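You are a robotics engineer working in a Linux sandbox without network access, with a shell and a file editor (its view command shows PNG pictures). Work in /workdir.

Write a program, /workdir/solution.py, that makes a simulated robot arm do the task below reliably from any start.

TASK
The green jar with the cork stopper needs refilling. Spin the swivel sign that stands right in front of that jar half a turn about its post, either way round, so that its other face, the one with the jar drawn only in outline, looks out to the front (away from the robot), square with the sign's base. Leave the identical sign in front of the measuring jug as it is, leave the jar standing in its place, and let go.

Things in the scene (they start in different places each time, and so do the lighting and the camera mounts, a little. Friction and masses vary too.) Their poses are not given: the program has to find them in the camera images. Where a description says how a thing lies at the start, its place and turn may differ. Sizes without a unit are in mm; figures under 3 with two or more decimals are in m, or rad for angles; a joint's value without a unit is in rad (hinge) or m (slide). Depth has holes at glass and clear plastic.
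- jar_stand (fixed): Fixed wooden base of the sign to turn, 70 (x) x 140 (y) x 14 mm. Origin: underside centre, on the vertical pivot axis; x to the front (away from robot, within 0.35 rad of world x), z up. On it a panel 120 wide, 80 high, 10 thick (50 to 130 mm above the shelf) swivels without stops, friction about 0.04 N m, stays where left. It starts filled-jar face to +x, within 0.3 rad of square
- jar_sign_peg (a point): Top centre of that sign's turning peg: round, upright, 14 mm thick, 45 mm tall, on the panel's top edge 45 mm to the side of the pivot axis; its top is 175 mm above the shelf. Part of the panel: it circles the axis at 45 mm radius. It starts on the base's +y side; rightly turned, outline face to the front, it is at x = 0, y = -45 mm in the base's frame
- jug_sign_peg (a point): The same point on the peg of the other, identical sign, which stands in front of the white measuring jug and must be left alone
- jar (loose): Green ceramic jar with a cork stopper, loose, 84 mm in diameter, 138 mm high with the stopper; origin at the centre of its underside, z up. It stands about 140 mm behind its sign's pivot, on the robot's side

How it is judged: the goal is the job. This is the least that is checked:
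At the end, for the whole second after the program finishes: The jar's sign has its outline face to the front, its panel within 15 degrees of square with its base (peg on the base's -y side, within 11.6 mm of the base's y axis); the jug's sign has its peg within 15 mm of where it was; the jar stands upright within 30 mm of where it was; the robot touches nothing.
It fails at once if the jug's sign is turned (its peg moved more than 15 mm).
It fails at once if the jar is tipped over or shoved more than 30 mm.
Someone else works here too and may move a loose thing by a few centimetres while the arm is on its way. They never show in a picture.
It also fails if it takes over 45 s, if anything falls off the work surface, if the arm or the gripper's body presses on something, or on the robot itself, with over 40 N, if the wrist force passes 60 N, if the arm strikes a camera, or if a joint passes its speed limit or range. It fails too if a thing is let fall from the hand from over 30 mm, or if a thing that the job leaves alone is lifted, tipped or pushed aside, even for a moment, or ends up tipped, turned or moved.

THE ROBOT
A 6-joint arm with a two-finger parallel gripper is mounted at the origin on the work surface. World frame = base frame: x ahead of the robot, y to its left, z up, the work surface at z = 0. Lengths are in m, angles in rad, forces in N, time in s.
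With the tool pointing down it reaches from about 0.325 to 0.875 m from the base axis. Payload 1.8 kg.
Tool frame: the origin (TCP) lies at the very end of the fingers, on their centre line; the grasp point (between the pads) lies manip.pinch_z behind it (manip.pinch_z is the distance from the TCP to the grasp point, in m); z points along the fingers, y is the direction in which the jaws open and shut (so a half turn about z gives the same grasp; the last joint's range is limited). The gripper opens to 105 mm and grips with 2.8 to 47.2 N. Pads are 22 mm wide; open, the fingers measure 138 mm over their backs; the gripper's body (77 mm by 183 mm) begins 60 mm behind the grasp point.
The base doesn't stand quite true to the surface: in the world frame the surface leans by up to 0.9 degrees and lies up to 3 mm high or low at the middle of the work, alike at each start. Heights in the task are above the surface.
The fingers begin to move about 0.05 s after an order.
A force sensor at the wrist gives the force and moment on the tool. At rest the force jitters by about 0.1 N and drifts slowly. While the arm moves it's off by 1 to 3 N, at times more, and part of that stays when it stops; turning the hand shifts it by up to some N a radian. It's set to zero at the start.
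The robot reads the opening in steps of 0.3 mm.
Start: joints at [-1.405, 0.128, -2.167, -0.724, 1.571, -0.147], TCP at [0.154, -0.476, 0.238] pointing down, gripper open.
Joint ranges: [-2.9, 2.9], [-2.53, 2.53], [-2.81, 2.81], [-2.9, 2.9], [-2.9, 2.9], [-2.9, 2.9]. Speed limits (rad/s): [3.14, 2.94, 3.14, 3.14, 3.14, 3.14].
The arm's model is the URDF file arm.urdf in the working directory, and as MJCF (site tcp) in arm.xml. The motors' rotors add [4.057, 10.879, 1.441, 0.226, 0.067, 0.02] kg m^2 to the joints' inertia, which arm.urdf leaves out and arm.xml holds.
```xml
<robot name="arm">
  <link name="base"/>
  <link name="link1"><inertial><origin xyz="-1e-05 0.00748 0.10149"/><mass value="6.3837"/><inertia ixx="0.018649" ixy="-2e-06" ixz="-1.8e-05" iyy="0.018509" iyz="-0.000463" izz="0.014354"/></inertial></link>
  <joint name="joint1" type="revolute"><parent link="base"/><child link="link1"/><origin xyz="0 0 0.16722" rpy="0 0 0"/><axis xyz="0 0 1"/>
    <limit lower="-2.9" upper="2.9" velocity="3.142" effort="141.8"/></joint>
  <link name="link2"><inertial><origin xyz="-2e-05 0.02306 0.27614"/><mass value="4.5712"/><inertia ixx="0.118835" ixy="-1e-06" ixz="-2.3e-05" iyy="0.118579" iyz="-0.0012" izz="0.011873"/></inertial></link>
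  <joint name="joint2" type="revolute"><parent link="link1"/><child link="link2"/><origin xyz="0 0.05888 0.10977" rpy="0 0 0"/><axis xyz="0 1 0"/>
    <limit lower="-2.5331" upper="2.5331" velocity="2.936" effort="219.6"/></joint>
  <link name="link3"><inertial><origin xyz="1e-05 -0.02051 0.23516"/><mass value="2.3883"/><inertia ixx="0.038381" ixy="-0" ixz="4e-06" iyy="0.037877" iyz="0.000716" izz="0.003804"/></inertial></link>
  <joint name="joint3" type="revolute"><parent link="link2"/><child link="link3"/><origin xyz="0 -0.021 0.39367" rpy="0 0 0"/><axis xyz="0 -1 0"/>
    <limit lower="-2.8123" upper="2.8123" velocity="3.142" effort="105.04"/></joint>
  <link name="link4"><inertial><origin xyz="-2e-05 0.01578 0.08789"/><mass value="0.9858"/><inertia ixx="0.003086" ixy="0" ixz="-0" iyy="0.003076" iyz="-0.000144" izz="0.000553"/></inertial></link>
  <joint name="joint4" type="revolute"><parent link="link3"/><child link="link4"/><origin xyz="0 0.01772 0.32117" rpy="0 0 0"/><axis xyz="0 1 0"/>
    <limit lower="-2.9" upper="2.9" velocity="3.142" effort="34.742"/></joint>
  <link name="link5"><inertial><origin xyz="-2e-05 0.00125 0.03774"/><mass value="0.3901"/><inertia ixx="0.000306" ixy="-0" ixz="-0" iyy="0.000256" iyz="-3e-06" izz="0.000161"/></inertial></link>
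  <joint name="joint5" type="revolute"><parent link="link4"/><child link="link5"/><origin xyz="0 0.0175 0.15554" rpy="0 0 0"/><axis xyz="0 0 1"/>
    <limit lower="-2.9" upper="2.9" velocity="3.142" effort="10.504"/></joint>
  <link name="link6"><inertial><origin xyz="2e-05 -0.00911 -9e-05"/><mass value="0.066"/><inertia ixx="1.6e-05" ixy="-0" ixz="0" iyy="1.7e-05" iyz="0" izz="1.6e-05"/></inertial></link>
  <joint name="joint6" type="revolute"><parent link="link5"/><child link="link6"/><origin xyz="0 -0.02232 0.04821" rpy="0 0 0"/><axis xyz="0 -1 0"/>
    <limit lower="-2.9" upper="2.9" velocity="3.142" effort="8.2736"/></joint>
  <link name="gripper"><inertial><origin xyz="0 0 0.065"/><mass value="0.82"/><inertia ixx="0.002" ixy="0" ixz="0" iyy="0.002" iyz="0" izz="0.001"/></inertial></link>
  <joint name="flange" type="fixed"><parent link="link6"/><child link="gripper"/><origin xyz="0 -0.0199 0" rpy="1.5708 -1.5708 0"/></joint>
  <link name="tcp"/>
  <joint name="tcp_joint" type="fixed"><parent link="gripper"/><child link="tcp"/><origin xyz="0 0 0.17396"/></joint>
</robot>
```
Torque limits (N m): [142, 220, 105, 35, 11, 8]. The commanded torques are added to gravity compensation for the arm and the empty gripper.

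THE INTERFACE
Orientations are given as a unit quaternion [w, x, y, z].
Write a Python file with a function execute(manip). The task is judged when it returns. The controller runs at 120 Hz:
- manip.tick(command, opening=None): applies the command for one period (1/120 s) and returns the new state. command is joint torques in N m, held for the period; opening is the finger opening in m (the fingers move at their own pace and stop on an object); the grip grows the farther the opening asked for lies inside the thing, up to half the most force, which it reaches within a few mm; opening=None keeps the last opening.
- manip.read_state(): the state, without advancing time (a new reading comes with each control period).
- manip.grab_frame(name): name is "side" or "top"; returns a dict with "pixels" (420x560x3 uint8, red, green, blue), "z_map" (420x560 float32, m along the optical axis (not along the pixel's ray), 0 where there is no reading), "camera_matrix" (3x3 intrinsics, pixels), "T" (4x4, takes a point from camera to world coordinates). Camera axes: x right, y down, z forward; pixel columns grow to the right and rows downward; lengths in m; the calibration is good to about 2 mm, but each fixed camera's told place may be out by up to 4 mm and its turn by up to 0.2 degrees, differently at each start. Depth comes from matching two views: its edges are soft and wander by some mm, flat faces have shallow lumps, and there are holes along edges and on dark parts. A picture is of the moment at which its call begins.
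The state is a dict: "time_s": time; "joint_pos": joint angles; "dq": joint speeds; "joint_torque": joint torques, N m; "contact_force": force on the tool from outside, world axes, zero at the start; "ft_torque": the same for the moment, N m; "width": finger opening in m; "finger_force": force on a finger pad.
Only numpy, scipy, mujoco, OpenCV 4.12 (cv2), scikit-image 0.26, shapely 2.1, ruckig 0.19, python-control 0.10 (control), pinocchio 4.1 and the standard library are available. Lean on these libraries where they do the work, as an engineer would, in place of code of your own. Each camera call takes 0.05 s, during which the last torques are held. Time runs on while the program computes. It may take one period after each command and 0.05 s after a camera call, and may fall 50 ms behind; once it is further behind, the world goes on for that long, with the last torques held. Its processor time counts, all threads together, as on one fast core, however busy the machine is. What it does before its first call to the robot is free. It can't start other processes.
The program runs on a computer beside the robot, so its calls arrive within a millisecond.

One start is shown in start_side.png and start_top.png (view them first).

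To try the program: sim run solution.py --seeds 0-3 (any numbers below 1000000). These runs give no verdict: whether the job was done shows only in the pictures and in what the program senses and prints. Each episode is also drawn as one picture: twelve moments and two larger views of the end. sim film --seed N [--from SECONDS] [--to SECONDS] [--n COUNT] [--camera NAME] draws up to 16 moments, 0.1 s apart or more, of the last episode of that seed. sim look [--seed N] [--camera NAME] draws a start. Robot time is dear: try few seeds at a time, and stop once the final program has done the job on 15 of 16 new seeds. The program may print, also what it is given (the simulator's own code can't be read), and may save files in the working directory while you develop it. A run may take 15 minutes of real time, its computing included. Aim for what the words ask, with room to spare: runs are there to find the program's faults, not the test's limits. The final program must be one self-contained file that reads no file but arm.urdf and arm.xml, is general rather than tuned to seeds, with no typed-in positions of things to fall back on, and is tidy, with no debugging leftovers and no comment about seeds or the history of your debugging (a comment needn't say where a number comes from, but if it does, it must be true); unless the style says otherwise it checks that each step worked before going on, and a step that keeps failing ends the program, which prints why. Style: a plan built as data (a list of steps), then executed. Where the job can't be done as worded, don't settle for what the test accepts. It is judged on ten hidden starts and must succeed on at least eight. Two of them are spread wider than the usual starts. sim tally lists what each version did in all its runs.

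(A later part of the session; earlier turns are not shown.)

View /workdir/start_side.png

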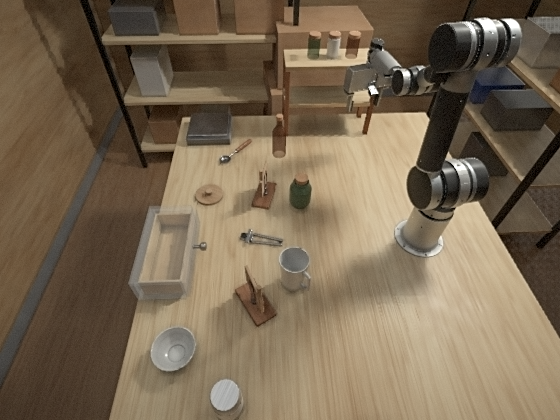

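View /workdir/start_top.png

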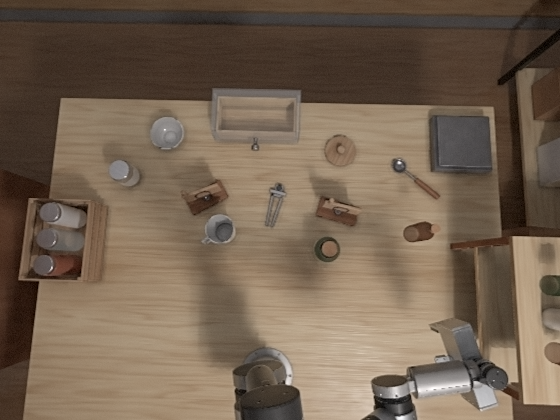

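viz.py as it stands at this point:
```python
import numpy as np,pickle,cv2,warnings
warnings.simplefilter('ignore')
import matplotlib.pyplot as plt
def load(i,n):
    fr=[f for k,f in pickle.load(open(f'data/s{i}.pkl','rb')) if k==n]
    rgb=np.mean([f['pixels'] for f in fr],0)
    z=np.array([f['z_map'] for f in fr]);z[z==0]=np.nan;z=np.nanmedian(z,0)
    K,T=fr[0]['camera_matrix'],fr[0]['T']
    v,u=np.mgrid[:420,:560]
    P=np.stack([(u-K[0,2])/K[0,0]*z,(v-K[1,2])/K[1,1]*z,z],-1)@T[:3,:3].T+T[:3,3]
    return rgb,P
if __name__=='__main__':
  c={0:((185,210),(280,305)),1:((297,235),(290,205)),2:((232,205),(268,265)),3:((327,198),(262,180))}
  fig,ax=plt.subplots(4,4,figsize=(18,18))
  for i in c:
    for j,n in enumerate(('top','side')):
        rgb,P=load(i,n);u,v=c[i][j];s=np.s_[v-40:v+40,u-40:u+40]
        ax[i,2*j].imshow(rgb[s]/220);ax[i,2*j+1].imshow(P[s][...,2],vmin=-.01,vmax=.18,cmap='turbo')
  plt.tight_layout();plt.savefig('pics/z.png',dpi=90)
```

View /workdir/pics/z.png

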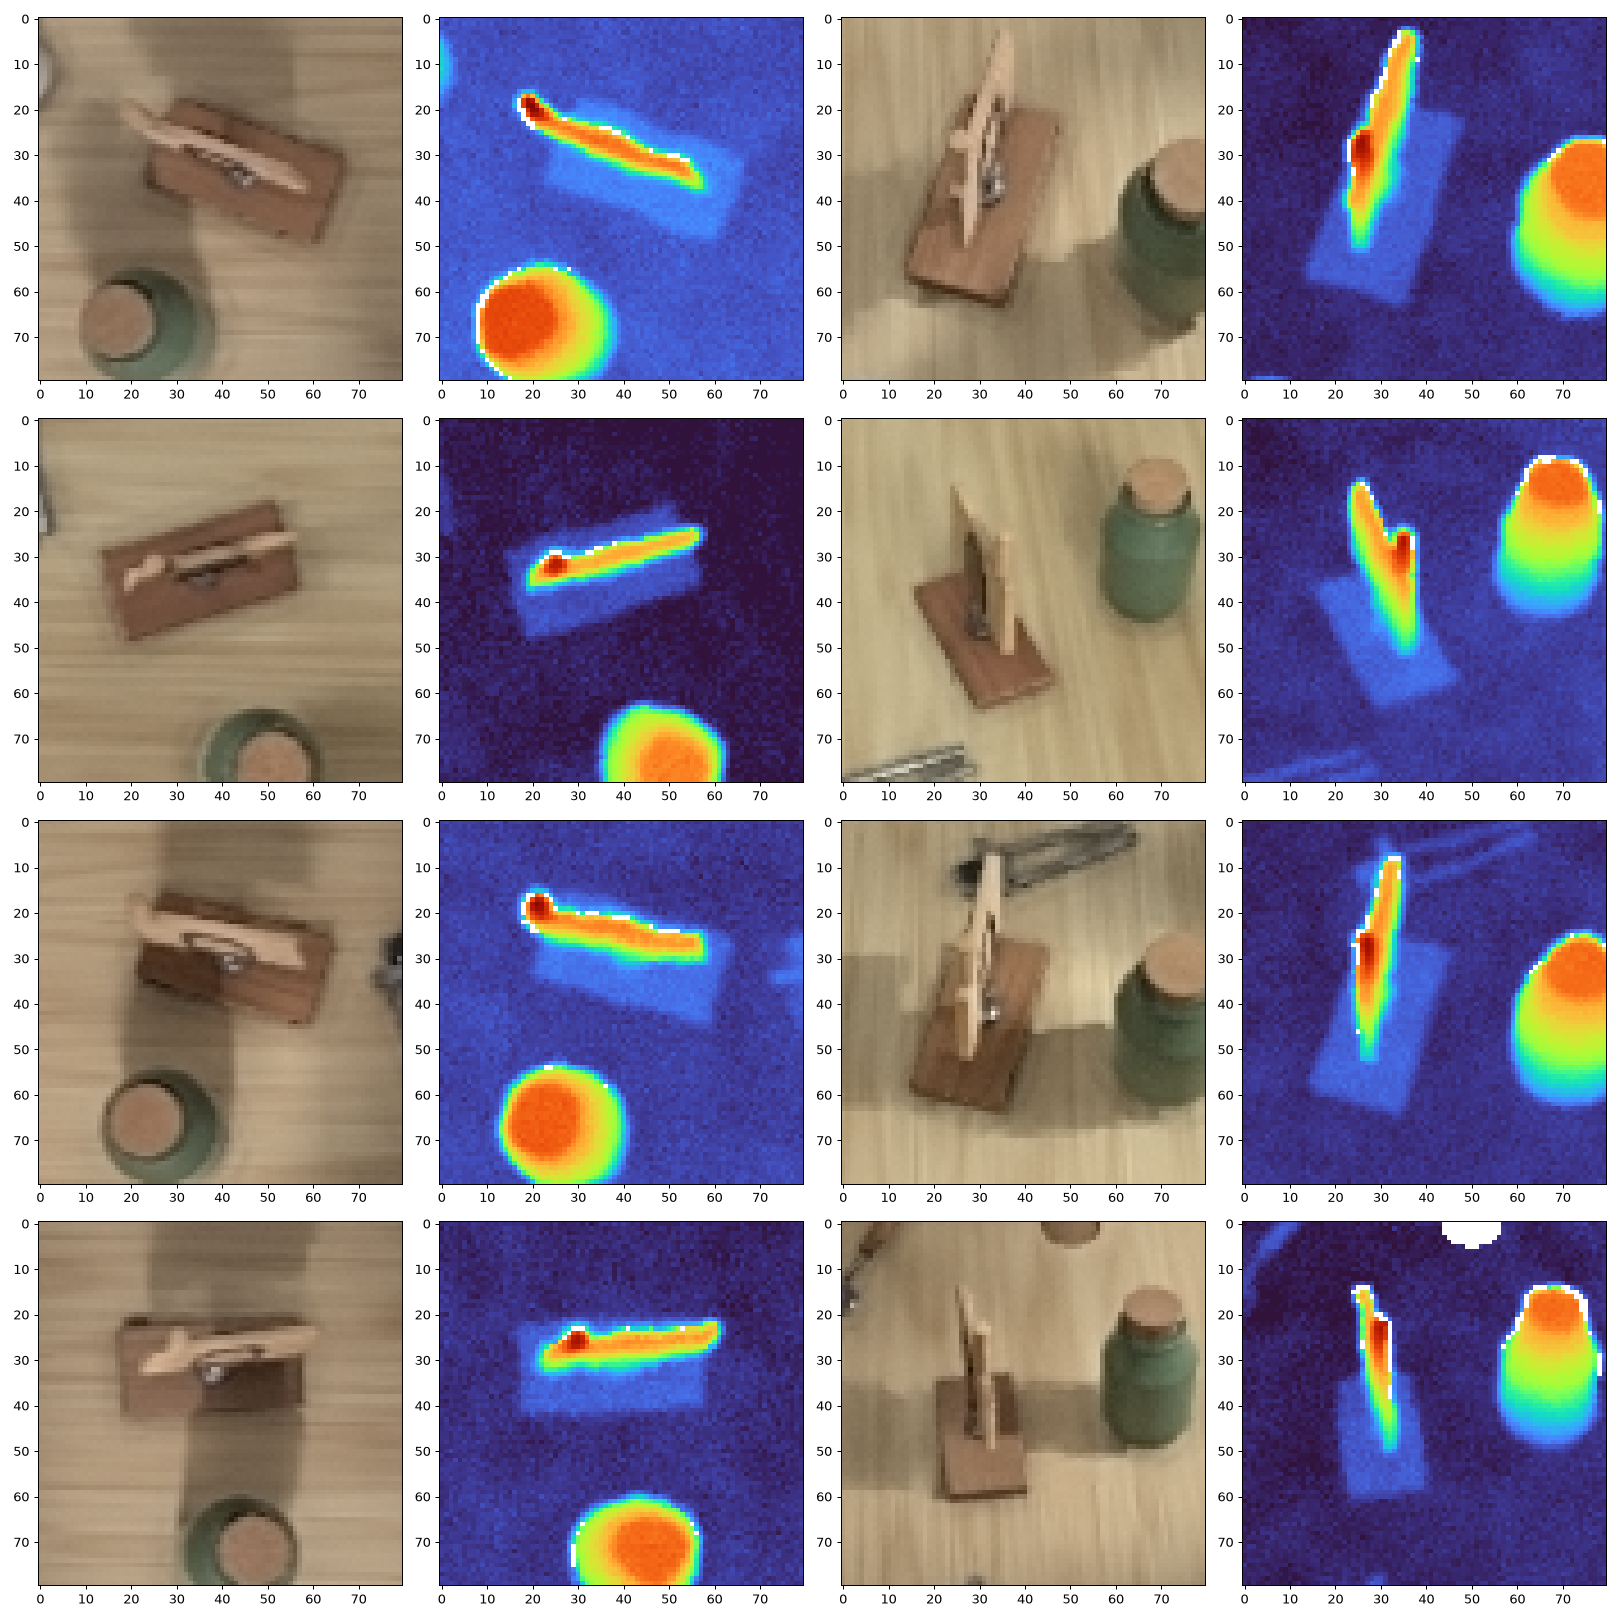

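```bash
cd /workdir; cat > v2.py <<'E'
from viz import *
fig,ax=plt.subplots(2,2,figsize=(18,14))
for i in range(6):
  for n in ('top','side'):
    rgb,P=load(i,n);Q=P.reshape(-1,3)
    m=(Q[:,0]>.2)&(Q[:,0]<.8)&(abs(Q[:,1])<.45)&(abs(Q[:,2])<.03);q=Q[m]
    A=np.c_[q[:,0]-.55,q[:,1],np.ones(len(q))];k=np.ones(len(q),bool)
    for t in (.01,.005,.004,.004):
        c=np.linalg.lstsq(A[k],q[k,2],rcond=None)[0];r=q[:,2]-A@c;k=abs(r)<t
    print(i,n,(c*1e3).round(1),r[k].std())
    if i<4:
        Q=Q[(Q[:,2]>.02)];Q=Q[np.argsort(Q[:,2])];a=ax.flat[i]
        s=a.scatter(-Q[:,1],Q[:,0],c=Q[:,2],s=2,vmin=0,vmax=.5,cmap='turbo');a.set_xlim(-.8,.9);a.set_ylim(-.2,1);a.set_aspect(1);a.grid(True)
plt.colorbar(s);plt.tight_layout();plt.savefig('pics/z.png',dpi=90)
E
python3 v2.py
```

View /workdir/pics/z.png

```text
0 top [-14.4   7.    5.6] 0.0017683367856433754
0 side [-15.5   8.7  -6.6] 0.0016300962882617378
1 top [-12.8  10.8  -7.6] 0.0017461647739450063
1 side [-14.5   7.9  -0.9] 0.0016270879409385453
2 top [-12.7   8.3   0.9] 0.0017545607676369927
2 side [-9.2  8.2 -3.1] 0.001642849643065516
3 top [-14.8   4.3  -1.2] 0.0017890095818793108
3 side [-12.8   5.4  -3.5] 0.0016072107621088502
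4 top [-13.7   8.4  -2.1] 0.0017851704268861555
4 side [-13.8   8.   -6.6] 0.0016074461062498117
5 top [-13.1   7.7  -4. ] 0.0017956181145110692
5 side [-11.4   9.5  -3.3] 0.0016339237748104138
```

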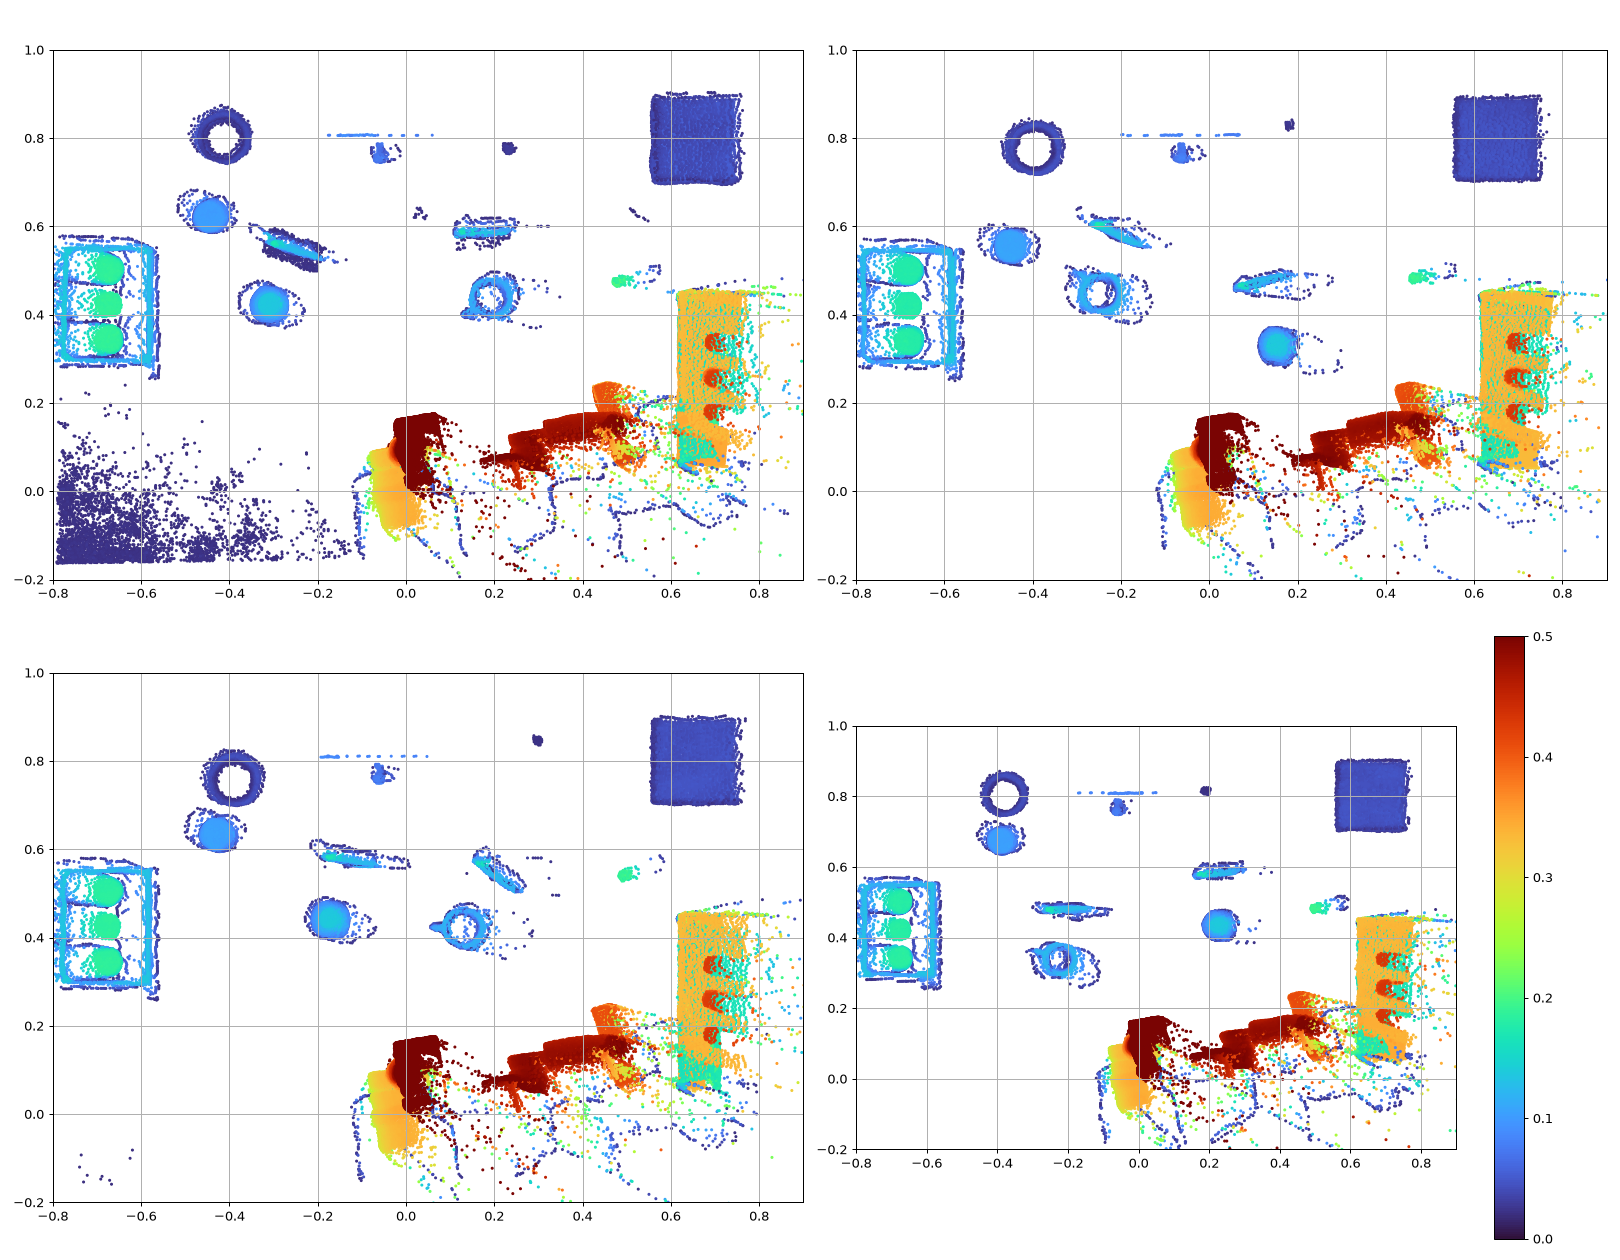

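```bash
cd /workdir; cat > solution.py <<'E'
"""Turn the swivel sign in front of the green jar by half a turn.

The jar, the sign's base and its panel are located with both cameras. The hand pinches the
peg from above and carries it round the pivot, turning with the panel. It then lets go and
withdraws, and the cameras check the panel against its base.
"""
from dataclasses import dataclass

import cv2
import mujoco
import numpy as np
from scipy import ndimage
from scipy.interpolate import CubicSpline
from scipy.optimize import least_squares
from scipy.spatial.transform import Rotation
from scipy.special import expit

# Sizes of the things, m. Heights are above the work surface.
BASE_HALF = np.array([0.035, 0.070])
BASE_TOP = 0.014
PANEL_HALF_WIDTH = 0.060
PANEL_TOP = 0.130
PEG_ORBIT = 0.045
PEG_THICKNESS = 0.014
PEG_TOP = 0.175
JAR_RADIUS = 0.042
JAR_TOP = 0.138
JAR_TO_PIVOT = 0.140

CAMERAS = ("top", "side")
FRAMES_PER_LOOK = 4


class StepFailed(Exception):
    """A step did not have the result it should have."""


def wrap(angle):
    return (angle + np.pi) % (2 * np.pi) - np.pi


def unit(angle):
    return np.array([np.cos(angle), np.sin(angle)])


def heading(vector):
    return np.arctan2(vector[1], vector[0])


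# ---------------------------------------------------------------- perception

def surface_z(plane, xy):
    """World z of the plane (slope in x, slope in y, offset) at the given places."""
    return xy[..., 0] * plane[0] + xy[..., 1] * plane[1] + plane[2]


class View:
    """Several frames of one camera, averaged and turned into world points."""

    def __init__(self, frames):
        self.rgb = np.mean([f["pixels"] for f in frames], axis=0, dtype=np.float32) + 1
        depths = np.array([f["z_map"] for f in frames])
        count = (depths > 0).sum(axis=0)
        self.depth = np.where(2 * count >= len(frames),
                              depths.sum(axis=0) / np.maximum(count, 1), np.nan)
        pose = np.asarray(frames[0]["T"])
        rows, cols = np.indices(count.shape)
        pixels = np.stack([cols, rows, np.ones(count.shape)], axis=-1)
        self.rays = pixels @ (pose[:3, :3] @ np.linalg.inv(frames[0]["camera_matrix"])).T
        self.origin = pose[:3, 3]
        self.plane = self.fit_surface()
        self.xy = self.height = None

    def fit_surface(self):
        points = (self.origin + self.rays[::4, ::4] * self.depth[::4, ::4, None]).reshape(-1, 3)
        x, y, z = points.T
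        points = points[(x > 0.2) & (np.hypot(x, y) < 0.875) & (np.abs(z) < 0.03)]
        design = np.c_[points[:, :2], np.ones(len(points))]
        keep = np.ones(len(points), bool)
        for band in (0.01, 0.005, 0.004, 0.004):
            plane = np.linalg.lstsq(design[keep], points[keep, 2], rcond=None)[0]
            keep = np.abs(points[:, 2] - design @ plane) < band
        return plane

    def level(self, plane):
        """Remove the depth bias by scaling the depths so that the surface lies on `plane`."""
        depth = self.depth * self.depth_of(plane, self.rays) / self.depth_of(self.plane, self.rays)
        points = self.origin + self.rays * depth[..., None]
        self.plane, self.depth = plane, depth
        self.xy = points[..., :2]
        self.height = points[..., 2] - surface_z(plane, points)

    def depth_of(self, plane, rays, height=0.0):
        normal = np.array([-plane[0], -plane[1], 1.0])
        return (plane[2] + height - self.origin @ normal) / (rays @ normal)

    def cast(self, mask, height):
        """Where the masked pixels' rays pass the given height."""
        rays = self.rays[mask]
        return self.origin[:2] + rays[:, :2] * self.depth_of(self.plane, rays, height)[:, None]

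    def near(self, centre, radius):
        return (self.xy[..., 0] - centre[0]) ** 2 + (self.xy[..., 1] - centre[1]) ** 2 < radius ** 2

    def blobs(self, mask, min_pixels):
        """Places and heights of the pixels of each connected patch of the mask."""
        labels, _ = ndimage.label(mask, np.ones((3, 3)))
        for label, box in enumerate(ndimage.find_objects(labels), 1):
            inside = labels[box] == label
            if inside.sum() >= min_pixels:
                yield self.xy[box][inside], self.height[box][inside]


@dataclass
class Sign:
    pivot: np.ndarray
    base_yaw: float     # world heading of the base's x axis
    peg_angle: float    # round the pivot from the base's x axis: +pi/2 unturned, -pi/2 turned

    def peg(self, angle):
        return self.pivot + PEG_ORBIT * unit(self.base_yaw + angle)


def find_jar(view):
    """Centre of the largest green body that is topped at the stopper's height, or None."""
    red, green, blue = np.moveaxis(view.rgb, -1, 0)
    body = (green > 1.03 * red) & (green > 1.08 * blue)
    body &= (view.height > 0.02) & (view.height < JAR_TOP)
    at_top = np.abs(view.height - JAR_TOP) < 0.008
    for xy, _ in sorted(view.blobs(body, 40), key=lambda blob: -len(blob[0])):
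        stopper = at_top & view.near(np.median(xy, axis=0), 1.6 * JAR_RADIUS)
        if stopper.sum() >= 40:
            return view.xy[stopper].mean(axis=0)
    return None


def find_panels(view):
    """(middle, heading towards the peg) of every thin upright panel that carries a peg."""
    panels = []
    for xy, height in view.blobs(view.height > PANEL_TOP - 0.02, 30):
        on_peg = height > PANEL_TOP + 0.018
        on_edge = height < PANEL_TOP + 0.008
        if on_peg.sum() < 3 or on_edge.sum() < 20 or height.max() > PEG_TOP + 0.015:
            continue
        fit = cv2.fitLine(xy[on_edge].astype(np.float32), cv2.DIST_L2, 0, 0.01, 0.01).ravel()
        direction, point = fit[:2], fit[2:]
        along = (xy - point) @ direction
        across = (xy - point) @ [-direction[1], direction[0]]
        if abs(np.ptp(along) - 2 * PANEL_HALF_WIDTH) > 0.03 or across.std() > 0.008:
            continue
        middle = point + direction * (along.min() + along.max()) / 2
        side = np.sign((xy[on_peg].mean(axis=0) - middle) @ direction)
        panels.append((middle, heading(side * direction)))
    return panels


def fit_base(view, guess, W=(1,.5)):
    """(x, y, yaw) of the raised, reddish rectangle under a panel, or None if none fits."""
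    blocked = ndimage.binary_dilation(~(view.height < 2 * BASE_TOP))
    mask = view.near(guess, 0.105) & ~blocked
    if mask.sum() < 500:
        return None
    xy = view.cast(mask, BASE_TOP)
    redness = np.log(view.rgb[mask, 0] / view.rgb[mask, 1])
    cues = np.c_[redness, view.height[mask]]
    cues = (cues - cues.mean(axis=0)) / cues.std(axis=0) * W

    def misfit(pose, blur):
        local = (xy - pose[:2]) @ np.c_[unit(pose[2]), unit(pose[2] + np.pi / 2)]
        shape = expit((BASE_HALF - np.abs(local)) / blur).prod(axis=1)
        shape -= shape.mean()
        return (cues - np.outer(shape, shape @ cues) / (shape @ shape + 1e-9)).ravel()

    pose = min((np.r_[guess, yaw] for yaw in np.linspace(-0.6, 0.6, 7)),
               key=lambda start: np.sum(misfit(start, 0.004) ** 2))
    for blur in (0.004, 0.0015):
        fit = least_squares(misfit, pose, args=(blur,), x_scale=[0.01, 0.01, 0.2],
                            loss="soft_l1", f_scale=0.5, ftol=1e-4, max_nfev=15)
        pose = fit.x
    explained = 1 - np.sum(fit.fun ** 2) / np.sum(cues ** 2)
    return np.r_[pose, explained]
E
cat > tp.py <<'E'
import pickle,time,glob
from solution import *
np.set_printoptions(precision=1,suppress=True,linewidth=200)
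for f in sorted(glob.glob('data/s*.pkl')):
    fr=pickle.load(open(f,'rb'));t=time.process_time()
    V=[View([x for k,x in fr if k==n]) for n in CAMERAS];pl=np.mean([v.plane for v in V],0)
    for v in V:
        v.level(pl);j=find_jar(v);P=find_panels(v);m,a=min(P,key=lambda p:np.linalg.norm(p[0]-j))
        S=[1e3,1e3,57.3,100];b=fit_base(v,m)
        peg=v.xy[v.near(m,.07)&(v.height>.155)].mean(0)
        print(f[5:7],'jar',j*1e3,len(P),'mid',m*1e3,'%.1f'%(a*57.3),'col',fit_base(v,m,(1,0))*S,'dep',fit_base(v,m,(0,1))*S,'both',b*S,'peg',(peg-b[:2]-.045*unit(a))*1e3,'jarloc',np.array([unit(b[2]),unit(b[2]+np.pi/2)])@(j-b[:2])*1e3)
    print(time.process_time()-t)
E
OMP_NUM_THREADS=1 python3 tp.py
```

```text
s0 jar [424.1 308.8] 2 mid [549.8 258.1] 70.9 col [547.2 252.6 -19.5  88.2] dep [548.  255.4 -20.   86.8] both [547.4 253.5 -19.8  87.7] peg [4.4 2.6] jarloc [-134.7   10.3]
s0 jar [425.3 313.7] 2 mid [546.2 255.5] 72.9 col [546.7 263.  -18.6  87.5] dep [545.9 259.4 -19.8  91.7] both [546.6 262.  -19.4  87.6] peg [ 1.4 -4.9] jarloc [-131.6    8.6]
0.3406431489999999
s1 jar [ 328.3 -151.7] 2 mid [ 472.4 -114.1] 105.0 col [ 470.5 -113.5   18.1   95.5] dep [ 472.6 -113.8   18.4   85.6] both [ 470.9 -113.7   18.1   93.2] peg [ 1.9 -1.3] jarloc [-147.3    8.2]
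s1 jar [ 331.6 -155.3] 2 mid [ 478.1 -126.3] 102.7 col [ 472.9 -113.7   18.2   94. ] dep [ 472.4 -116.5   17.5   89.7] both [ 472.9 -114.7   18.    92.9] peg [ 2.6 -4.7] jarloc [-147.     5.2]
0.32218601300000005
s2 jar [439.8 169.1] 2 mid [572.7 130.3] 79.5 col [571.4 127.3 -13.8  84.8] dep [573.1 130.1 -16.6  88.3] both [572.2 127.7 -15.3  84.4] peg [ 0.5 -0.3] jarloc [-138.7    4.9]
s2 jar [443.4 176. ] 2 mid [574.2 126.7] 81.4 col [575.  135.6 -13.9  89.6] dep [575.4 133.6 -16.1  90.6] both [575.4 135.1 -14.7  89.4] peg [-0.1 -7. ] jarloc [-138.     6.1]
0.28266069400000005
s3 jar [ 433.3 -227.1] 2 mid [ 579.2 -219.2] 98.2 col [ 578.  -218.3   -0.6   78.5] dep [ 579.7 -217.2    3.    86.2] both [ 579.1 -217.9    1.6   79.3] peg [0.9 0.3] jarloc [-146.    -5.1]
s3 jar [ 435.8 -221.1] 2 mid [ 585.9 -223.4] 96.8 col [ 582.2 -204.7    1.3   80. ] dep [ 582.6 -209.6    3.2   91. ] both [ 582.2 -205.9    1.6   81.7] peg [  2.9 -14.8] jarloc [-146.8  -11.2]
0.30211919600000003
s4 jar [448.6 164.6] 2 mid [580.9 113.3] 86.6 col [577.8 112.7 -15.1  90. ] dep [578.1 114.  -16.9  88.3] both [577.9 113.  -15.6  89.5] peg [ 1.5 -1.3] jarloc [-138.5   14.9]
s4 jar [449.9 167.1] 2 mid [579.9 109.7] 87.6 col [579.9 117.3 -15.5  93.6] dep [580.4 115.3 -17.   92.2] both [580.1 116.7 -15.9  93.1] peg [ 0.9 -6. ] jarloc [-139.    12.7]
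0.31120967499999974
Traceback (most recent call last):
  File "/workdir/tp.py", line 8, in <module>
    v.level(pl);j=find_jar(v);P=find_panels(v);m,a=min(P,key=lambda p:np.linalg.norm(p[0]-j))
                                                   ~~~^^^^^^^^^^^^^^^^^^^^^^^^^^^^^^^^^^^^^^^
  File "/workdir/tp.py", line 8, in <lambda>
    v.level(pl);j=find_jar(v);P=find_panels(v);m,a=min(P,key=lambda p:np.linalg.norm(p[0]-j))
                                                                                     ~~~~^~
TypeError: unsupported operand type(s) for -: 'float' and 'NoneType'
```

```bash
cd /workdir; cat > tc.py <<'E'
import pickle,time,glob
from solution import *
np.set_printoptions(precision=2,suppress=True,linewidth=200)
J=[(.424,.309),(.33,-.153),(.44,.17),(.434,-.224),(.449,.165),(.37,-.11)]
for f,j in zip(sorted(glob.glob('data/s*.pkl')),J):
    fr=pickle.load(open(f,'rb'))
    V=[View([x for k,x in fr if k==n]) for n in CAMERAS];pl=np.mean([v.plane for v in V],0)
    for v in V:
        v.level(pl)
        c=np.log(v.rgb[...,1:2]/v.rgb[...,[0,2]])
        tab=v.near((.5,0),.4)&(abs(v.height)<.005)
        tall=(v.height>.03)&(v.height<.11)
        b=v.near(j,.05)&tall; o=v.near((.45,0),.4)&tall&~v.near(j,.1)
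        print(f,'tab',np.median(c[tab],0),'jar',np.percentile(c[b],[25,50,75],axis=0).T.ravel(),'other',np.percentile(c[o],[10,50,90,99],axis=0).T.ravel(), 'sum',np.percentile(c[b].sum(1),[25,50,75]),np.percentile(c[o].sum(1),[50,90,99]))
E
python3 tc.py
```

```text
data/s0.pkl tab [-0.14  0.2 ] jar [-0.05  0.01  0.08  0.19  0.21  0.24] other [-0.3  -0.1  -0.02 -0.02  0.01  0.11  0.25  0.48] sum [0.16 0.23 0.29] [-0.01  0.02  0.06]
data/s0.pkl tab [-0.11  0.23] jar [-0.04  0.01  0.07  0.28  0.3   0.32] other [-0.23 -0.09  0.    0.01  0.04  0.17  0.26  0.45] sum [0.26 0.32 0.37] [0.06 0.1  0.13]
data/s1.pkl tab [-0.12  0.23] jar [-0.1  -0.05  0.02  0.24  0.27  0.33] other [-0.32 -0.07  0.01  0.02  0.07  0.12  0.31  0.48] sum [0.19 0.24 0.28] [0.07 0.1  0.11]
data/s1.pkl tab [-0.1   0.26] jar [0.06 0.12 0.15 0.27 0.3  0.32] other [-0.22 -0.03  0.04  0.05  0.08  0.14  0.32  0.52] sum [0.38 0.41 0.42] [0.11 0.16 0.22]
data/s2.pkl tab [-0.15  0.22] jar [-0.1  -0.04  0.03  0.21  0.23  0.27] other [-0.27 -0.14 -0.04 -0.03  0.02  0.14  0.28  0.47] sum [0.13 0.22 0.28] [-0.    0.04  0.1 ]
data/s2.pkl tab [-0.11  0.25] jar [0.   0.03 0.08 0.28 0.32 0.35] other [-0.2  -0.07  0.01  0.01  0.04  0.16  0.3   0.48] sum [0.32 0.37 0.39] [0.08 0.13 0.23]
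data/s3.pkl tab [-0.15  0.21] jar [-0.1  -0.05  0.02  0.2   0.23  0.28] other [-0.24 -0.1  -0.01 -0.01  0.05  0.1   0.24  0.39] sum [0.13 0.19 0.26] [0.03 0.05 0.07]
data/s3.pkl tab [-0.13  0.23] jar [0.01 0.04 0.1  0.26 0.32 0.36] other [-0.24 -0.09  0.01  0.02  0.08  0.18  0.31  0.61] sum [0.35 0.37 0.4 ] [0.09 0.11 0.21]
data/s4.pkl tab [-0.13  0.22] jar [-0.08 -0.01  0.05  0.2   0.22  0.27] other [-0.25 -0.1  -0.03 -0.02  0.01  0.11  0.25  0.37] sum [0.16 0.21 0.28] [-0.01  0.03  0.08]
data/s4.pkl tab [-0.1   0.25] jar [-0.02 -0.    0.02  0.26  0.31  0.33] other [-0.22 -0.08 -0.01  0.    0.06  0.18  0.3   0.46] sum [0.29 0.31 0.33] [0.08 0.14 0.2 ]
data/s5.pkl tab [-0.16  0.2 ] jar [-0.15 -0.13 -0.1   0.26  0.3   0.33] other [-0.25 -0.11 -0.03 -0.02  0.    0.09  0.24  0.38] sum [0.12 0.18 0.22] [-0.01  0.01  0.04]
data/s5.pkl tab [-0.12  0.23] jar [-0.03  0.04  0.12  0.29  0.34  0.38] other [-0.15 -0.06  0.01  0.02  0.02  0.1   0.23  0.39] sum [0.36 0.4  0.43] [0.05 0.1  0.15]
```

```bash
cd /workdir; python3 - <<'E'
s=open('solution.py').read()
a=s.index('def find_jar'); b=s.index('def find_panels'); c=s.index('def fit_base')
jar='''def find_jar(view):
    """Centre of the round top at stopper height with the greenest body under it, or None."""
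    greenness = np.log(view.rgb) @ np.float32([-1, 2, -1])
    greenness -= np.median(greenness[np.abs(view.height) < 0.003])
    body_high = (view.height > 0.03) & (view.height < JAR_TOP - 0.025)
    jar, best = None, 0.04
    for xy, height in view.blobs(view.height > JAR_TOP - 0.012, 60):
        centre = xy.mean(axis=0)
        narrow, wide = np.sqrt(np.linalg.eigvalsh(np.cov(xy.T)))
        if abs(np.median(height) - JAR_TOP) > 0.01 or narrow < 0.007 or wide > JAR_RADIUS / 2:
            continue
        body = greenness[body_high & view.near(centre, 1.2 * JAR_RADIUS)]
        if len(body) >= 30 and np.median(body) > best:
            jar, best = centre, np.median(body)
    return jar


'''
rest='''def fit_base(view, guess):
    """(x, y, yaw) of the raised rectangle under a panel, or None if none fits."""
    blocked = ndimage.binary_dilation(~(view.height < 2 * BASE_TOP))
    mask = view.near(guess, 0.1) & ~blocked
    if mask.sum() < 500:
        return None
    xy = view.cast(mask, 0.75 * BASE_TOP)
    relief = view.height[mask] / BASE_TOP

    def misfit(pose, blur):
        local = (xy - pose[:2]) @ np.c_[unit(pose[2]), unit(pose[2] + np.pi / 2)]
        error = relief - expit((BASE_HALF - np.abs(local)) / blur).prod(axis=1)
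        return error - error.mean()

    pose = min((np.r_[guess, yaw] for yaw in np.linspace(-0.6, 0.6, 7)),
               key=lambda start: misfit(start, 0.004).var())
    for blur in (0.004, 0.002):
        pose = least_squares(misfit, pose, args=(blur,), x_scale=[0.01, 0.01, 0.2],
                             loss="soft_l1", f_scale=0.25, ftol=1e-4, max_nfev=15).x
    return pose if misfit(pose, 0.002).var() < 0.6 * relief.var() else None


def find_sign(views, place, reach):
    """The sign nearest to `place` and within `reach` of it, averaged over the views, or None."""
    found = []
    for view in views:
        panels = sorted(find_panels(view), key=lambda panel: np.linalg.norm(panel[0] - place))
        if not panels or np.linalg.norm(panels[0][0] - place) > reach:
            continue
        middle, peg_heading = panels[0]
        base = fit_base(view, middle)
        if base is not None and np.linalg.norm(base[:2] - middle) < 0.025:
            lean = -view.plane[:2] * (GRIP_HEIGHT - BASE_TOP)
            found.append([base[:2] + lean, unit(base[2]), unit(peg_heading - base[2])])
    if not found or np.linalg.norm(found[0][0] - found[-1][0]) > 0.025:
        return None
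    pivot, front, peg = np.mean(found, axis=0)
    return Sign(pivot, heading(front), heading(peg))


# ---------------------------------------------------------------- motion

def timed_path(start, goal, speed, acceleration):
    """Jerk-limited positions from rest to rest, one for each control period."""
    count = len(start)
    request, path = ruckig.InputParameter(count), ruckig.Trajectory(count)
    request.current_position, request.target_position = list(start), list(goal)
    request.max_velocity = [speed] * count
    request.max_acceleration = [acceleration] * count
    request.max_jerk = [6 * acceleration] * count
    ruckig.Ruckig(count).calculate(request, path)
    for t in np.arange(PERIOD, path.duration + PERIOD, PERIOD):
        yield np.array(path.at_time(min(t, path.duration))[0])


class Arm:
    """Torque control of the arm. A pose is (x, y, z, yaw) of the TCP, tool pointing down."""

    def __init__(self, manip):
        self.model = mujoco.MjModel.from_xml_path("arm.xml")
        self.model.opt.gravity[:] = 0
        self.data = mujoco.MjData(self.model)
        self.manip = manip
        self.state = manip.read_state()
        self.target = np.array(self.state["joint_pos"])
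        self.target_speed = np.zeros(6)
        self.trim = np.zeros(6)
        self.opening = None

    def forward(self, joints):
        self.data.qpos[:] = joints
        mujoco.mj_kinematics(self.model, self.data)
        mujoco.mj_comPos(self.model, self.data)
        return self.data.site_xpos[0].copy(), self.data.site_xmat[0].reshape(3, 3).copy()

    def pose(self, joints):
        position, rotation = self.forward(joints)
        return np.r_[position, heading((rotation @ TOOL_DOWN.T)[:, 0])]

    def inverse(self, pose):
        """Joint angles for a pose, on the present elbow and wrist branch."""
        wanted = Rotation.from_rotvec([0, 0, pose[3]]).as_matrix() @ TOOL_DOWN
        joints, jacobian = self.target.copy(), np.zeros((6, 6))
        for _ in range(60):
            position, rotation = self.forward(joints)
            error = np.r_[pose[:3] - position,
                          Rotation.from_matrix(wanted @ rotation.T).as_rotvec()]
            if np.abs(error).max() < 1e-7:
                joints = wrap(joints)
                if np.all(np.abs(joints) < self.model.jnt_range[:, 1] - 0.08):
                    return joints
                break
            mujoco.mj_jacSite(self.model, self.data, jacobian[:3], jacobian[3:], 0)
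            change = np.linalg.lstsq(jacobian, error, rcond=None)[0]
            joints += change * min(1.0, 0.2 / np.abs(change).max())
        raise StepFailed(f"the pose {np.round(pose, 3)} is out of reach")

    def track(self, target):
        """One control period: inverse dynamics on the tracking error, plus a bounded integral."""
        speed = (target - self.target) / PERIOD
        error = self.target - self.state["joint_pos"]
        speed_error = (speed + self.target_speed) / 2 - self.state["dq"]
        self.trim = np.clip(self.trim + TRIM_RATE * PERIOD * error, -TRIM_LIMIT, TRIM_LIMIT)
        self.data.qpos[:], self.data.qvel[:] = self.state["joint_pos"], speed
        self.data.qacc[:] = ((speed - self.target_speed) / PERIOD
                             + STIFFNESS * (error + self.trim) + DAMPING * speed_error)
        self.model.opt.disableflags |= mujoco.mjtDisableBit.mjDSBL_CONSTRAINT
        mujoco.mj_inverse(self.model, self.data)
        torque = np.clip(self.data.qfrc_inverse, -TORQUE_LIMITS, TORQUE_LIMITS)
        self.target, self.target_speed = target, speed
        self.state = self.manip.tick(torque, self.opening)

    def hold(self, seconds):
        for _ in range(round(seconds / PERIOD)):
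            self.track(self.target)

    def follow(self, targets, force_limit):
        """Track the joint targets, and brake if the wrist force changes by over the limit."""
        at_start = force = np.array(self.state["contact_force"])
        for target in targets:
            self.track(target)
            force = 0.7 * force + 0.3 * np.asarray(self.state["contact_force"])
            if np.linalg.norm(force - at_start) > force_limit:
                while (fastest := np.abs(self.target_speed).max()) > 1e-6:
                    slowing = max(0.0, 1 - BRAKING * PERIOD / fastest)
                    self.track(self.target + slowing * PERIOD * self.target_speed)
                raise StepFailed(f"the hand met a force of over {force_limit:.0f} N")
        self.hold(0.15)
        miss = np.linalg.norm(self.pose(self.state["joint_pos"])[:3] - self.pose(self.target)[:3])
        if miss > 0.008:
            raise StepFailed(f"the hand stopped {1000 * miss:.0f} mm from its goal")

    def move_joints(self, joints):
        self.follow(timed_path(self.target, joints, 1.5, 2.5), 25.0)

    def move_vertically(self, z, force_limit):
        x, y, start, yaw = self.pose(self.target)
        heights = timed_path([start], [z], 0.15, 0.5)
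        self.follow((self.inverse(np.r_[x, y, height, yaw]) for height in heights), force_limit)

    def set_opening(self, opening):
        """Order an opening, wait for the fingers to stop and return the width reached."""
        self.opening = opening
        self.hold(0.15)
        for _ in range(20):
            before = self.state["width"]
            self.hold(0.1)
            if abs(self.state["width"] - before) < 0.0005:
                break
        return self.state["width"]

    def look(self):
        """Views from both cameras, taken with the arm resting on its gravity compensation."""
        self.manip.tick(np.zeros(6))
        views = [View([self.manip.grab_frame(name) for _ in range(FRAMES_PER_LOOK)])
                 for name in CAMERAS]
        plane = np.mean([view.plane for view in views], axis=0)
        for view in views:
            view.level(plane)
        self.trim[:] = 0
        self.state = self.manip.read_state()
        return views


# ---------------------------------------------------------------- the job

class Job:
    """The steps of the job and what they have found. A step raises StepFailed if it fails."""

    def __init__(self, manip):
        self.arm = Arm(manip)
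        self.pinch_z = manip.pinch_z
        self.parked = self.arm.target.copy()
        self.plane = self.sign = None

    def grip_pose(self, angle, yaw):
        xy = self.sign.peg(angle)
        return np.r_[xy, surface_z(self.plane, xy) + GRIP_HEIGHT - self.pinch_z, yaw]

    def hand_yaw(self, angle):
        """Jaws across the panel, as far as the last joint's range allows."""
        bearing = heading(self.sign.peg(angle))
        return np.clip(self.sign.base_yaw + angle, bearing - WRIST_SWING, bearing + WRIST_SWING)

    def locate(self):
        views = self.arm.look()
        if self.sign is None:
            jar = jar_in(views)
            if jar is None:
                raise StepFailed("no green jar with a stopper is in sight")
            sign = find_sign(views, jar + [JAR_TO_PIVOT, 0], 0.12)
        else:
            sign = find_sign(views, self.sign.pivot, 0.03)
        if sign is None:
            raise StepFailed("no sign is in sight in front of the jar")
        self.plane, self.sign = views[0].plane, sign

    def approach(self):
        pose = self.grip_pose(self.sign.peg_angle, self.hand_yaw(self.sign.peg_angle))
        pose[2] = TRAVEL_Z
        self.arm.opening = OPEN_WIDTH
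        self.arm.move_joints(self.arm.inverse(pose))

    def check_room(self):
        """The jar may have been moved while the arm was on its way."""
        jar = jar_in(self.arm.look())
        if jar is not None and np.linalg.norm(jar - self.sign.pivot) < PANEL_HALF_WIDTH + JAR_RADIUS:
            raise StepFailed("the jar stands where the turning panel would hit it")

    def lower(self):
        self.arm.move_vertically(self.grip_pose(self.sign.peg_angle, 0.0)[2], 10.0)

    def pinch(self):
        self.arm.set_opening(PINCH_WIDTH)
        self.check_grip()

    def check_grip(self):
        width, force = self.arm.state["width"], self.arm.state["finger_force"]
        if abs(width - PEG_THICKNESS) > 0.004 or force < 1.0:
            raise StepFailed(f"the peg is not held ({1000 * width:.1f} mm, {force:.1f} N)")

    def turn(self):
        start, goal = ([angle, self.hand_yaw(angle)] for angle in (self.sign.peg_angle, TURNED))
        path = timed_path(start, goal, 1.0, 2.0)
        self.arm.follow((self.arm.inverse(self.grip_pose(*point)) for point in path), 30.0)
        self.check_grip()

    def release(self):
        if self.arm.set_opening(OPEN_WIDTH) < OPEN_WIDTH - 0.005:
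            raise StepFailed("the fingers did not open")

    def rise(self):
        if self.arm.pose(self.arm.target)[2] < PEG_TOP + 0.05:
            self.arm.move_vertically(TRAVEL_Z, 35.0)

    def park(self):
        self.arm.move_joints(self.parked)

    def inspect(self):
        self.locate()
        error = wrap(self.sign.peg_angle - TURNED)
        if abs(error) > SQUARE_TOLERANCE:
            raise StepFailed(f"the panel is {np.degrees(error):.1f} degrees from square")
        print(f"The sign is turned, {np.degrees(error):.1f} degrees from square.")


WITHDRAWAL = [
    ("let go", Job.release),
    ("rise clear of the peg", Job.rise),
    ("leave the cameras' view", Job.park),
]

PLAN = [
    ("find the jar's sign", Job.locate),
    ("move above the peg", Job.approach),
    ("check the panel's room to turn", Job.check_room),
    ("lower the fingers round the peg", Job.lower),
    ("pinch the peg", Job.pinch),
    ("carry the peg round the front", Job.turn),
    *WITHDRAWAL,
    ("check the panel against its base", Job.inspect),
]


def run(steps, job):
    """Do the steps in order; at the first that fails, say why and return False."""
    for name, action in steps:
        try:
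            action(job)
        except StepFailed as failure:
            print(f"Step '{name}' failed: {failure}.")
            return False
    return True


def execute(manip):
    job = Job(manip)
    for _ in range(ATTEMPTS):
        if run(PLAN, job):
            return
        if not run(WITHDRAWAL, job):
            print("Stopping: the arm could not withdraw.")
            return
        if manip.read_state()["time_s"] > LATEST_RETRY:
            print("Stopping: no time is left for another attempt.")
            return
    print(f"Stopping: {ATTEMPTS} attempts failed.")
'''
jar+='''def jar_in(views):
    """The jar's centre averaged over the views that show it, or None."""
    found = [jar for jar in map(find_jar, views) if jar is not None]
    return np.mean(found, axis=0) if found else None


'''
s=s[:a]+jar+s[b:c]+rest
s=s.replace("from scipy.interpolate import CubicSpline\n","").replace("import numpy as np\n","import numpy as np\nimport ruckig\n")
s=s.replace("        self.model.opt.disableflags |= mujoco.mjtDisableBit.mjDSBL_CONSTRAINT\n","")
s=s.replace('''FRAMES_PER_LOOK = 4
''','''FRAMES_PER_LOOK = 4

# The job.
TURNED = -np.pi / 2
SQUARE_TOLERANCE = np.radians(6)
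GRIP_HEIGHT = 0.158
TRAVEL_Z = 0.26
OPEN_WIDTH = 0.050
PINCH_WIDTH = PEG_THICKNESS - 0.001     # a light grip, so that the peg can slide along the pads
WRIST_SWING = 2.4
ATTEMPTS = 3
LATEST_RETRY = 28.0

# The controller. Gains are per unit of inertia.
PERIOD = 1 / 120
STIFFNESS = 700.0
DAMPING = 42.0
TRIM_RATE = 5.0
TRIM_LIMIT = np.array([0.002, 0.002, 0.004, 0.01, 0.015, 0.04])
BRAKING = 6.0
TORQUE_LIMITS = np.array([142, 220, 105, 35, 11, 8]) * 0.7
TOOL_DOWN = np.diag([-1.0, 1.0, -1.0])
''')
open('solution.py','w').write(s)
E
cat > tp.py <<'E'
import pickle,time,glob
from solution import *
np.set_printoptions(precision=3,suppress=True,linewidth=200)
for f in sorted(glob.glob('data/s*.pkl')):
    fr=pickle.load(open(f,'rb'));t=time.process_time()
    V=[View([x for k,x in fr if k==n]) for n in CAMERAS];pl=np.mean([v.plane for v in V],0)
    for v in V:
        v.level(pl);j=find_jar(v);print(f,j,find_sign([v],j+[.14,0],.12))
    print(time.process_time()-t)
class M:
    pinch_z=.0115
    def read_state(s): return dict(joint_pos=[-1.405, 0.128, -2.167, -0.724, 1.571, -0.147])
j=Job(M());A=j.arm;print(A.pose(A.target),A.forward(A.target));j.plane=np.zeros(3)
import itertools
Q=[];Z=[];V=[];Y=[]
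for x,y,b,a in itertools.product((.42,.53,.66),(-.35,0,.35),(-.45,.45),(-.35,.35)):
    A.target=j.parked.copy();j.sign=Sign(np.array([x,y]),b,np.pi/2+a)
    p=j.grip_pose(j.sign.peg_angle,j.hand_yaw(j.sign.peg_angle));p[2]=TRAVEL_Z
    q=A.inverse(p);P=np.array([A.pose(k) for k in timed_path(A.target,q,1.5,2.5)]);A.target=q;qs=[]
    for pt in timed_path(*([an,j.hand_yaw(an)] for an in (j.sign.peg_angle,TURNED)),1,2):
        A.target=A.inverse(j.grip_pose(*pt));qs.append(A.target)
    p=j.grip_pose(*pt);p[2]=TRAVEL_Z;P=np.r_[P,[A.pose(k) for k in timed_path(A.inverse(p),j.parked,1.5,2.5)]]
    Z.append(P[:,2].min());Y.append(P[:,1].min());Q+=qs;V.append(abs(np.diff(qs,axis=0)).max(0)*120)
print(np.min(Q,0),np.max(Q,0),np.max(V,0),min(Z),min(Y))
E
OMP_NUM_THREADS=1 python3 tp.py
```

```text
data/s0.pkl [0.424 0.308] Sign(pivot=array([0.551, 0.255]), base_yaw=np.float64(-0.35202945047107537), peg_angle=np.float64(1.5893865832240017))
data/s0.pkl [0.425 0.314] Sign(pivot=array([0.548, 0.257]), base_yaw=np.float64(-0.3466585826534089), peg_angle=np.float64(1.6197257084166992))
0.20446449700000002
data/s1.pkl [ 0.329 -0.152] Sign(pivot=array([ 0.475, -0.116]), base_yaw=np.float64(0.32009772189502345), peg_angle=np.float64(1.511794689508331))
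data/s1.pkl [ 0.332 -0.155] Sign(pivot=array([ 0.474, -0.121]), base_yaw=np.float64(0.3031560558730108), peg_angle=np.float64(1.4883371466034525))
0.177260933
data/s2.pkl [0.439 0.169] Sign(pivot=array([0.575, 0.129]), base_yaw=np.float64(-0.29074588656445), peg_angle=np.float64(1.6778458607849678))
data/s2.pkl [0.444 0.176] Sign(pivot=array([0.577, 0.13 ]), base_yaw=np.float64(-0.28175443898633223), peg_angle=np.float64(1.70251042867172))
0.1698422369999999
data/s3.pkl [ 0.434 -0.227] Sign(pivot=array([ 0.582, -0.218]), base_yaw=np.float64(0.04990043703278446), peg_angle=np.float64(1.66361809967574))
data/s3.pkl [ 0.436 -0.221] Sign(pivot=array([ 0.585, -0.214]), base_yaw=np.float64(0.05326281837622291), peg_angle=np.float64(1.6355649664025438))
0.14886632700000013
data/s4.pkl [0.449 0.165] Sign(pivot=array([0.581, 0.113]), base_yaw=np.float64(-0.2940135226403469), peg_angle=np.float64(1.805650375544361))
data/s4.pkl [0.45  0.167] Sign(pivot=array([0.582, 0.112]), base_yaw=np.float64(-0.2990001465659317), peg_angle=np.float64(1.8277435333229568))
0.17962626199999998
data/s5.pkl [ 0.324 -0.107] Sign(pivot=array([ 0.457, -0.13 ]), base_yaw=np.float64(-0.14039460656743888), peg_angle=np.float64(1.546030443321391))
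data/s5.pkl [ 0.326 -0.104] None
0.1256192650000001
[ 0.154 -0.476  0.238  1.884] (array([ 0.154, -0.476,  0.238]), array([[ 0.308, -0.951,  0.   ],
       [-0.951, -0.308,  0.   ],
       [-0.   , -0.   , -1.   ]]))
Traceback (most recent call last):
  File "/workdir/tp.py", line 21, in <module>
    A.target=A.inverse(j.grip_pose(*pt));qs.append(A.target)
             ~~~~~~~~~^^^^^^^^^^^^^^^^^^
  File "/workdir/solution.py", line 283, in inverse
    raise StepFailed(f"the pose {np.round(pose, 3)} is out of reach")
solution.StepFailed: the pose [ 0.46  -0.371  0.146 -0.488] is out of reach
```

```bash
cd /workdir; sed -i 's/np.diag(\[-1.0, 1.0, -1.0\])/np.diag([1.0, -1.0, -1.0])/' solution.py; OMP_NUM_THREADS=1 python3 tp.py | tail -1
sed 's/^        if abs(np.ptp(along)/        print("  ",point.round(2),on_peg.sum(),on_edge.sum(),np.round([height.max(),np.ptp(along),across.std()],4))\n&/; s/^    return pose if misfit/    print("  base",misfit(pose, 0.002).var()\/relief.var(),pose[:2]-guess)\n&/' solution.py > dbg.py; sed 's/from solution/from dbg/' tp.py | head -9 > tq.py; python3 tq.py
```

```text
[-0.904  0.176 -2.618 -1.223  1.571 -2.546] [ 0.643  0.894 -1.201 -0.524  1.571  2.297] [0.098 0.094 0.196 0.102 0.    1.06 ] 0.21718317464674083 -0.5147703295866007
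   [ 0.58 -0.17] 11 125 [0.172 0.12  0.004]
   [0.55 0.26] 12 110 [0.172 0.118 0.003]
   [0.45 0.68] 431 1022 [0.179 0.228 0.072]
   [0.34 0.66] 456 120 [0.177 0.068 0.019]
  base 0.12309932076951366 [-0.001 -0.002]
data/s0.pkl [0.424 0.308] Sign(pivot=array([0.551, 0.255]), base_yaw=np.float64(-0.35202945047107537), peg_angle=np.float64(1.5893865832240017))
   [ 0.59 -0.15] 14 37 [0.17  0.118 0.003]
   [0.55 0.26] 26 133 [0.174 0.124 0.003]
  base 0.07832077497058212 [-0.     0.002]
data/s0.pkl [0.425 0.314] Sign(pivot=array([0.548, 0.257]), base_yaw=np.float64(-0.3466585826534089), peg_angle=np.float64(1.6197257084166992))
0.17806327
   [0.58 0.21] 12 103 [0.172 0.115 0.003]
   [0.46 0.67] 469 922 [0.179 0.299 0.057]
   [ 0.47 -0.11] 14 93 [0.173 0.111 0.003]
   [0.34 0.67] 479 137 [0.181 0.108 0.016]
  base 0.1350274205548793 [ 0. -0.]
data/s1.pkl [ 0.329 -0.152] Sign(pivot=array([ 0.475, -0.116]), base_yaw=np.float64(0.32009772189502345), peg_angle=np.float64(1.511794689508331))
   [ 0.48 -0.12] 17 90 [0.169 0.124 0.004]
   [0.58 0.21] 25 157 [0.175 0.123 0.004]
  base 0.0957990654959074 [-0.006  0.007]
data/s1.pkl [ 0.332 -0.155] Sign(pivot=array([ 0.474, -0.121]), base_yaw=np.float64(0.3031560558730108), peg_angle=np.float64(1.4883371466034525))
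0.16546431100000003
   [0.57 0.13] 17 131 [0.174 0.12  0.004]
   [ 0.54 -0.2 ] 13 134 [0.172 0.113 0.004]
   [0.44 0.68] 426 1019 [0.178 0.243 0.075]
   [0.35 0.66] 435 108 [0.179 0.064 0.018]
  base 0.10334121394384206 [0.001 0.   ]
data/s2.pkl [0.439 0.169] Sign(pivot=array([0.575, 0.129]), base_yaw=np.float64(-0.29074588656445), peg_angle=np.float64(1.6778458607849678))
   [ 0.55 -0.19] 11 117 [0.17  0.127 0.005]
   [0.57 0.13] 20 94 [0.173 0.122 0.003]
  base 0.08311494595948762 [0.001 0.005]
data/s2.pkl [0.444 0.176] Sign(pivot=array([0.577, 0.13 ]), base_yaw=np.float64(-0.28175443898633223), peg_angle=np.float64(1.70251042867172))
0.15817151200000001
   [ 0.58 -0.22] 14 114 [0.172 0.119 0.004]
   [0.45 0.61] 422 550 [0.179 0.289 0.035]
   [0.48 0.2 ] 14 94 [0.173 0.115 0.003]
   [0.34 0.66] 414 126 [0.179 0.107 0.016]
  base 0.1264349327503979 [0.001 0.001]
data/s3.pkl [ 0.434 -0.227] Sign(pivot=array([ 0.582, -0.218]), base_yaw=np.float64(0.04990043703278446), peg_angle=np.float64(1.66361809967574))
   [ 0.58 -0.21] 15 43 [0.174 0.118 0.003]
   [0.48 0.21] 28 112 [0.174 0.129 0.004]
  base 0.07986563231566729 [-0.003  0.011]
data/s3.pkl [ 0.436 -0.221] Sign(pivot=array([ 0.585, -0.214]), base_yaw=np.float64(0.05326281837622291), peg_angle=np.float64(1.6355649664025438))
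0.1429933160000001
   [ 0.6  -0.18] 10 120 [0.17  0.117 0.003]
   [0.58 0.11] 14 116 [0.174 0.117 0.004]
   [0.45 0.75] 415 564 [0.179 0.265 0.043]
   [0.34 0.66] 436 118 [0.177 0.09  0.019]
  base 0.10367344541637354 [-0.002  0.001]
data/s4.pkl [0.449 0.165] Sign(pivot=array([0.581, 0.113]), base_yaw=np.float64(-0.2940135226403469), peg_angle=np.float64(1.805650375544361))
   [-0.51 -1.84] 8 462 [0.158 0.731 0.009]
   [ 0.61 -0.17] 12 97 [0.167 0.124 0.005]
   [0.58 0.12] 20 71 [0.171 0.121 0.003]
  base 0.06937640856417834 [0.001 0.003]
data/s4.pkl [0.45  0.167] Sign(pivot=array([0.582, 0.112]), base_yaw=np.float64(-0.2990001465659317), peg_angle=np.float64(1.8277435333229568))
0.14110193100000012
   [0.58 0.24] 16 104 [0.172 0.115 0.003]
   [0.44 0.61] 431 580 [0.177 0.281 0.038]
   [ 0.46 -0.13] 14 100 [0.173 0.113 0.004]
   [0.34 0.66] 431 133 [0.179 0.103 0.017]
  base 0.12390544300399675 [-0.     0.002]
data/s5.pkl [ 0.324 -0.107] Sign(pivot=array([ 0.457, -0.13 ]), base_yaw=np.float64(-0.14039460656743888), peg_angle=np.float64(1.546030443321391))
   [ 0.46 -0.11] 15 20 [0.171 0.087 0.003]
   [0.58 0.25] 29 148 [0.176 0.122 0.004]
data/s5.pkl [ 0.326 -0.104] None
0.1266623929999997
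```

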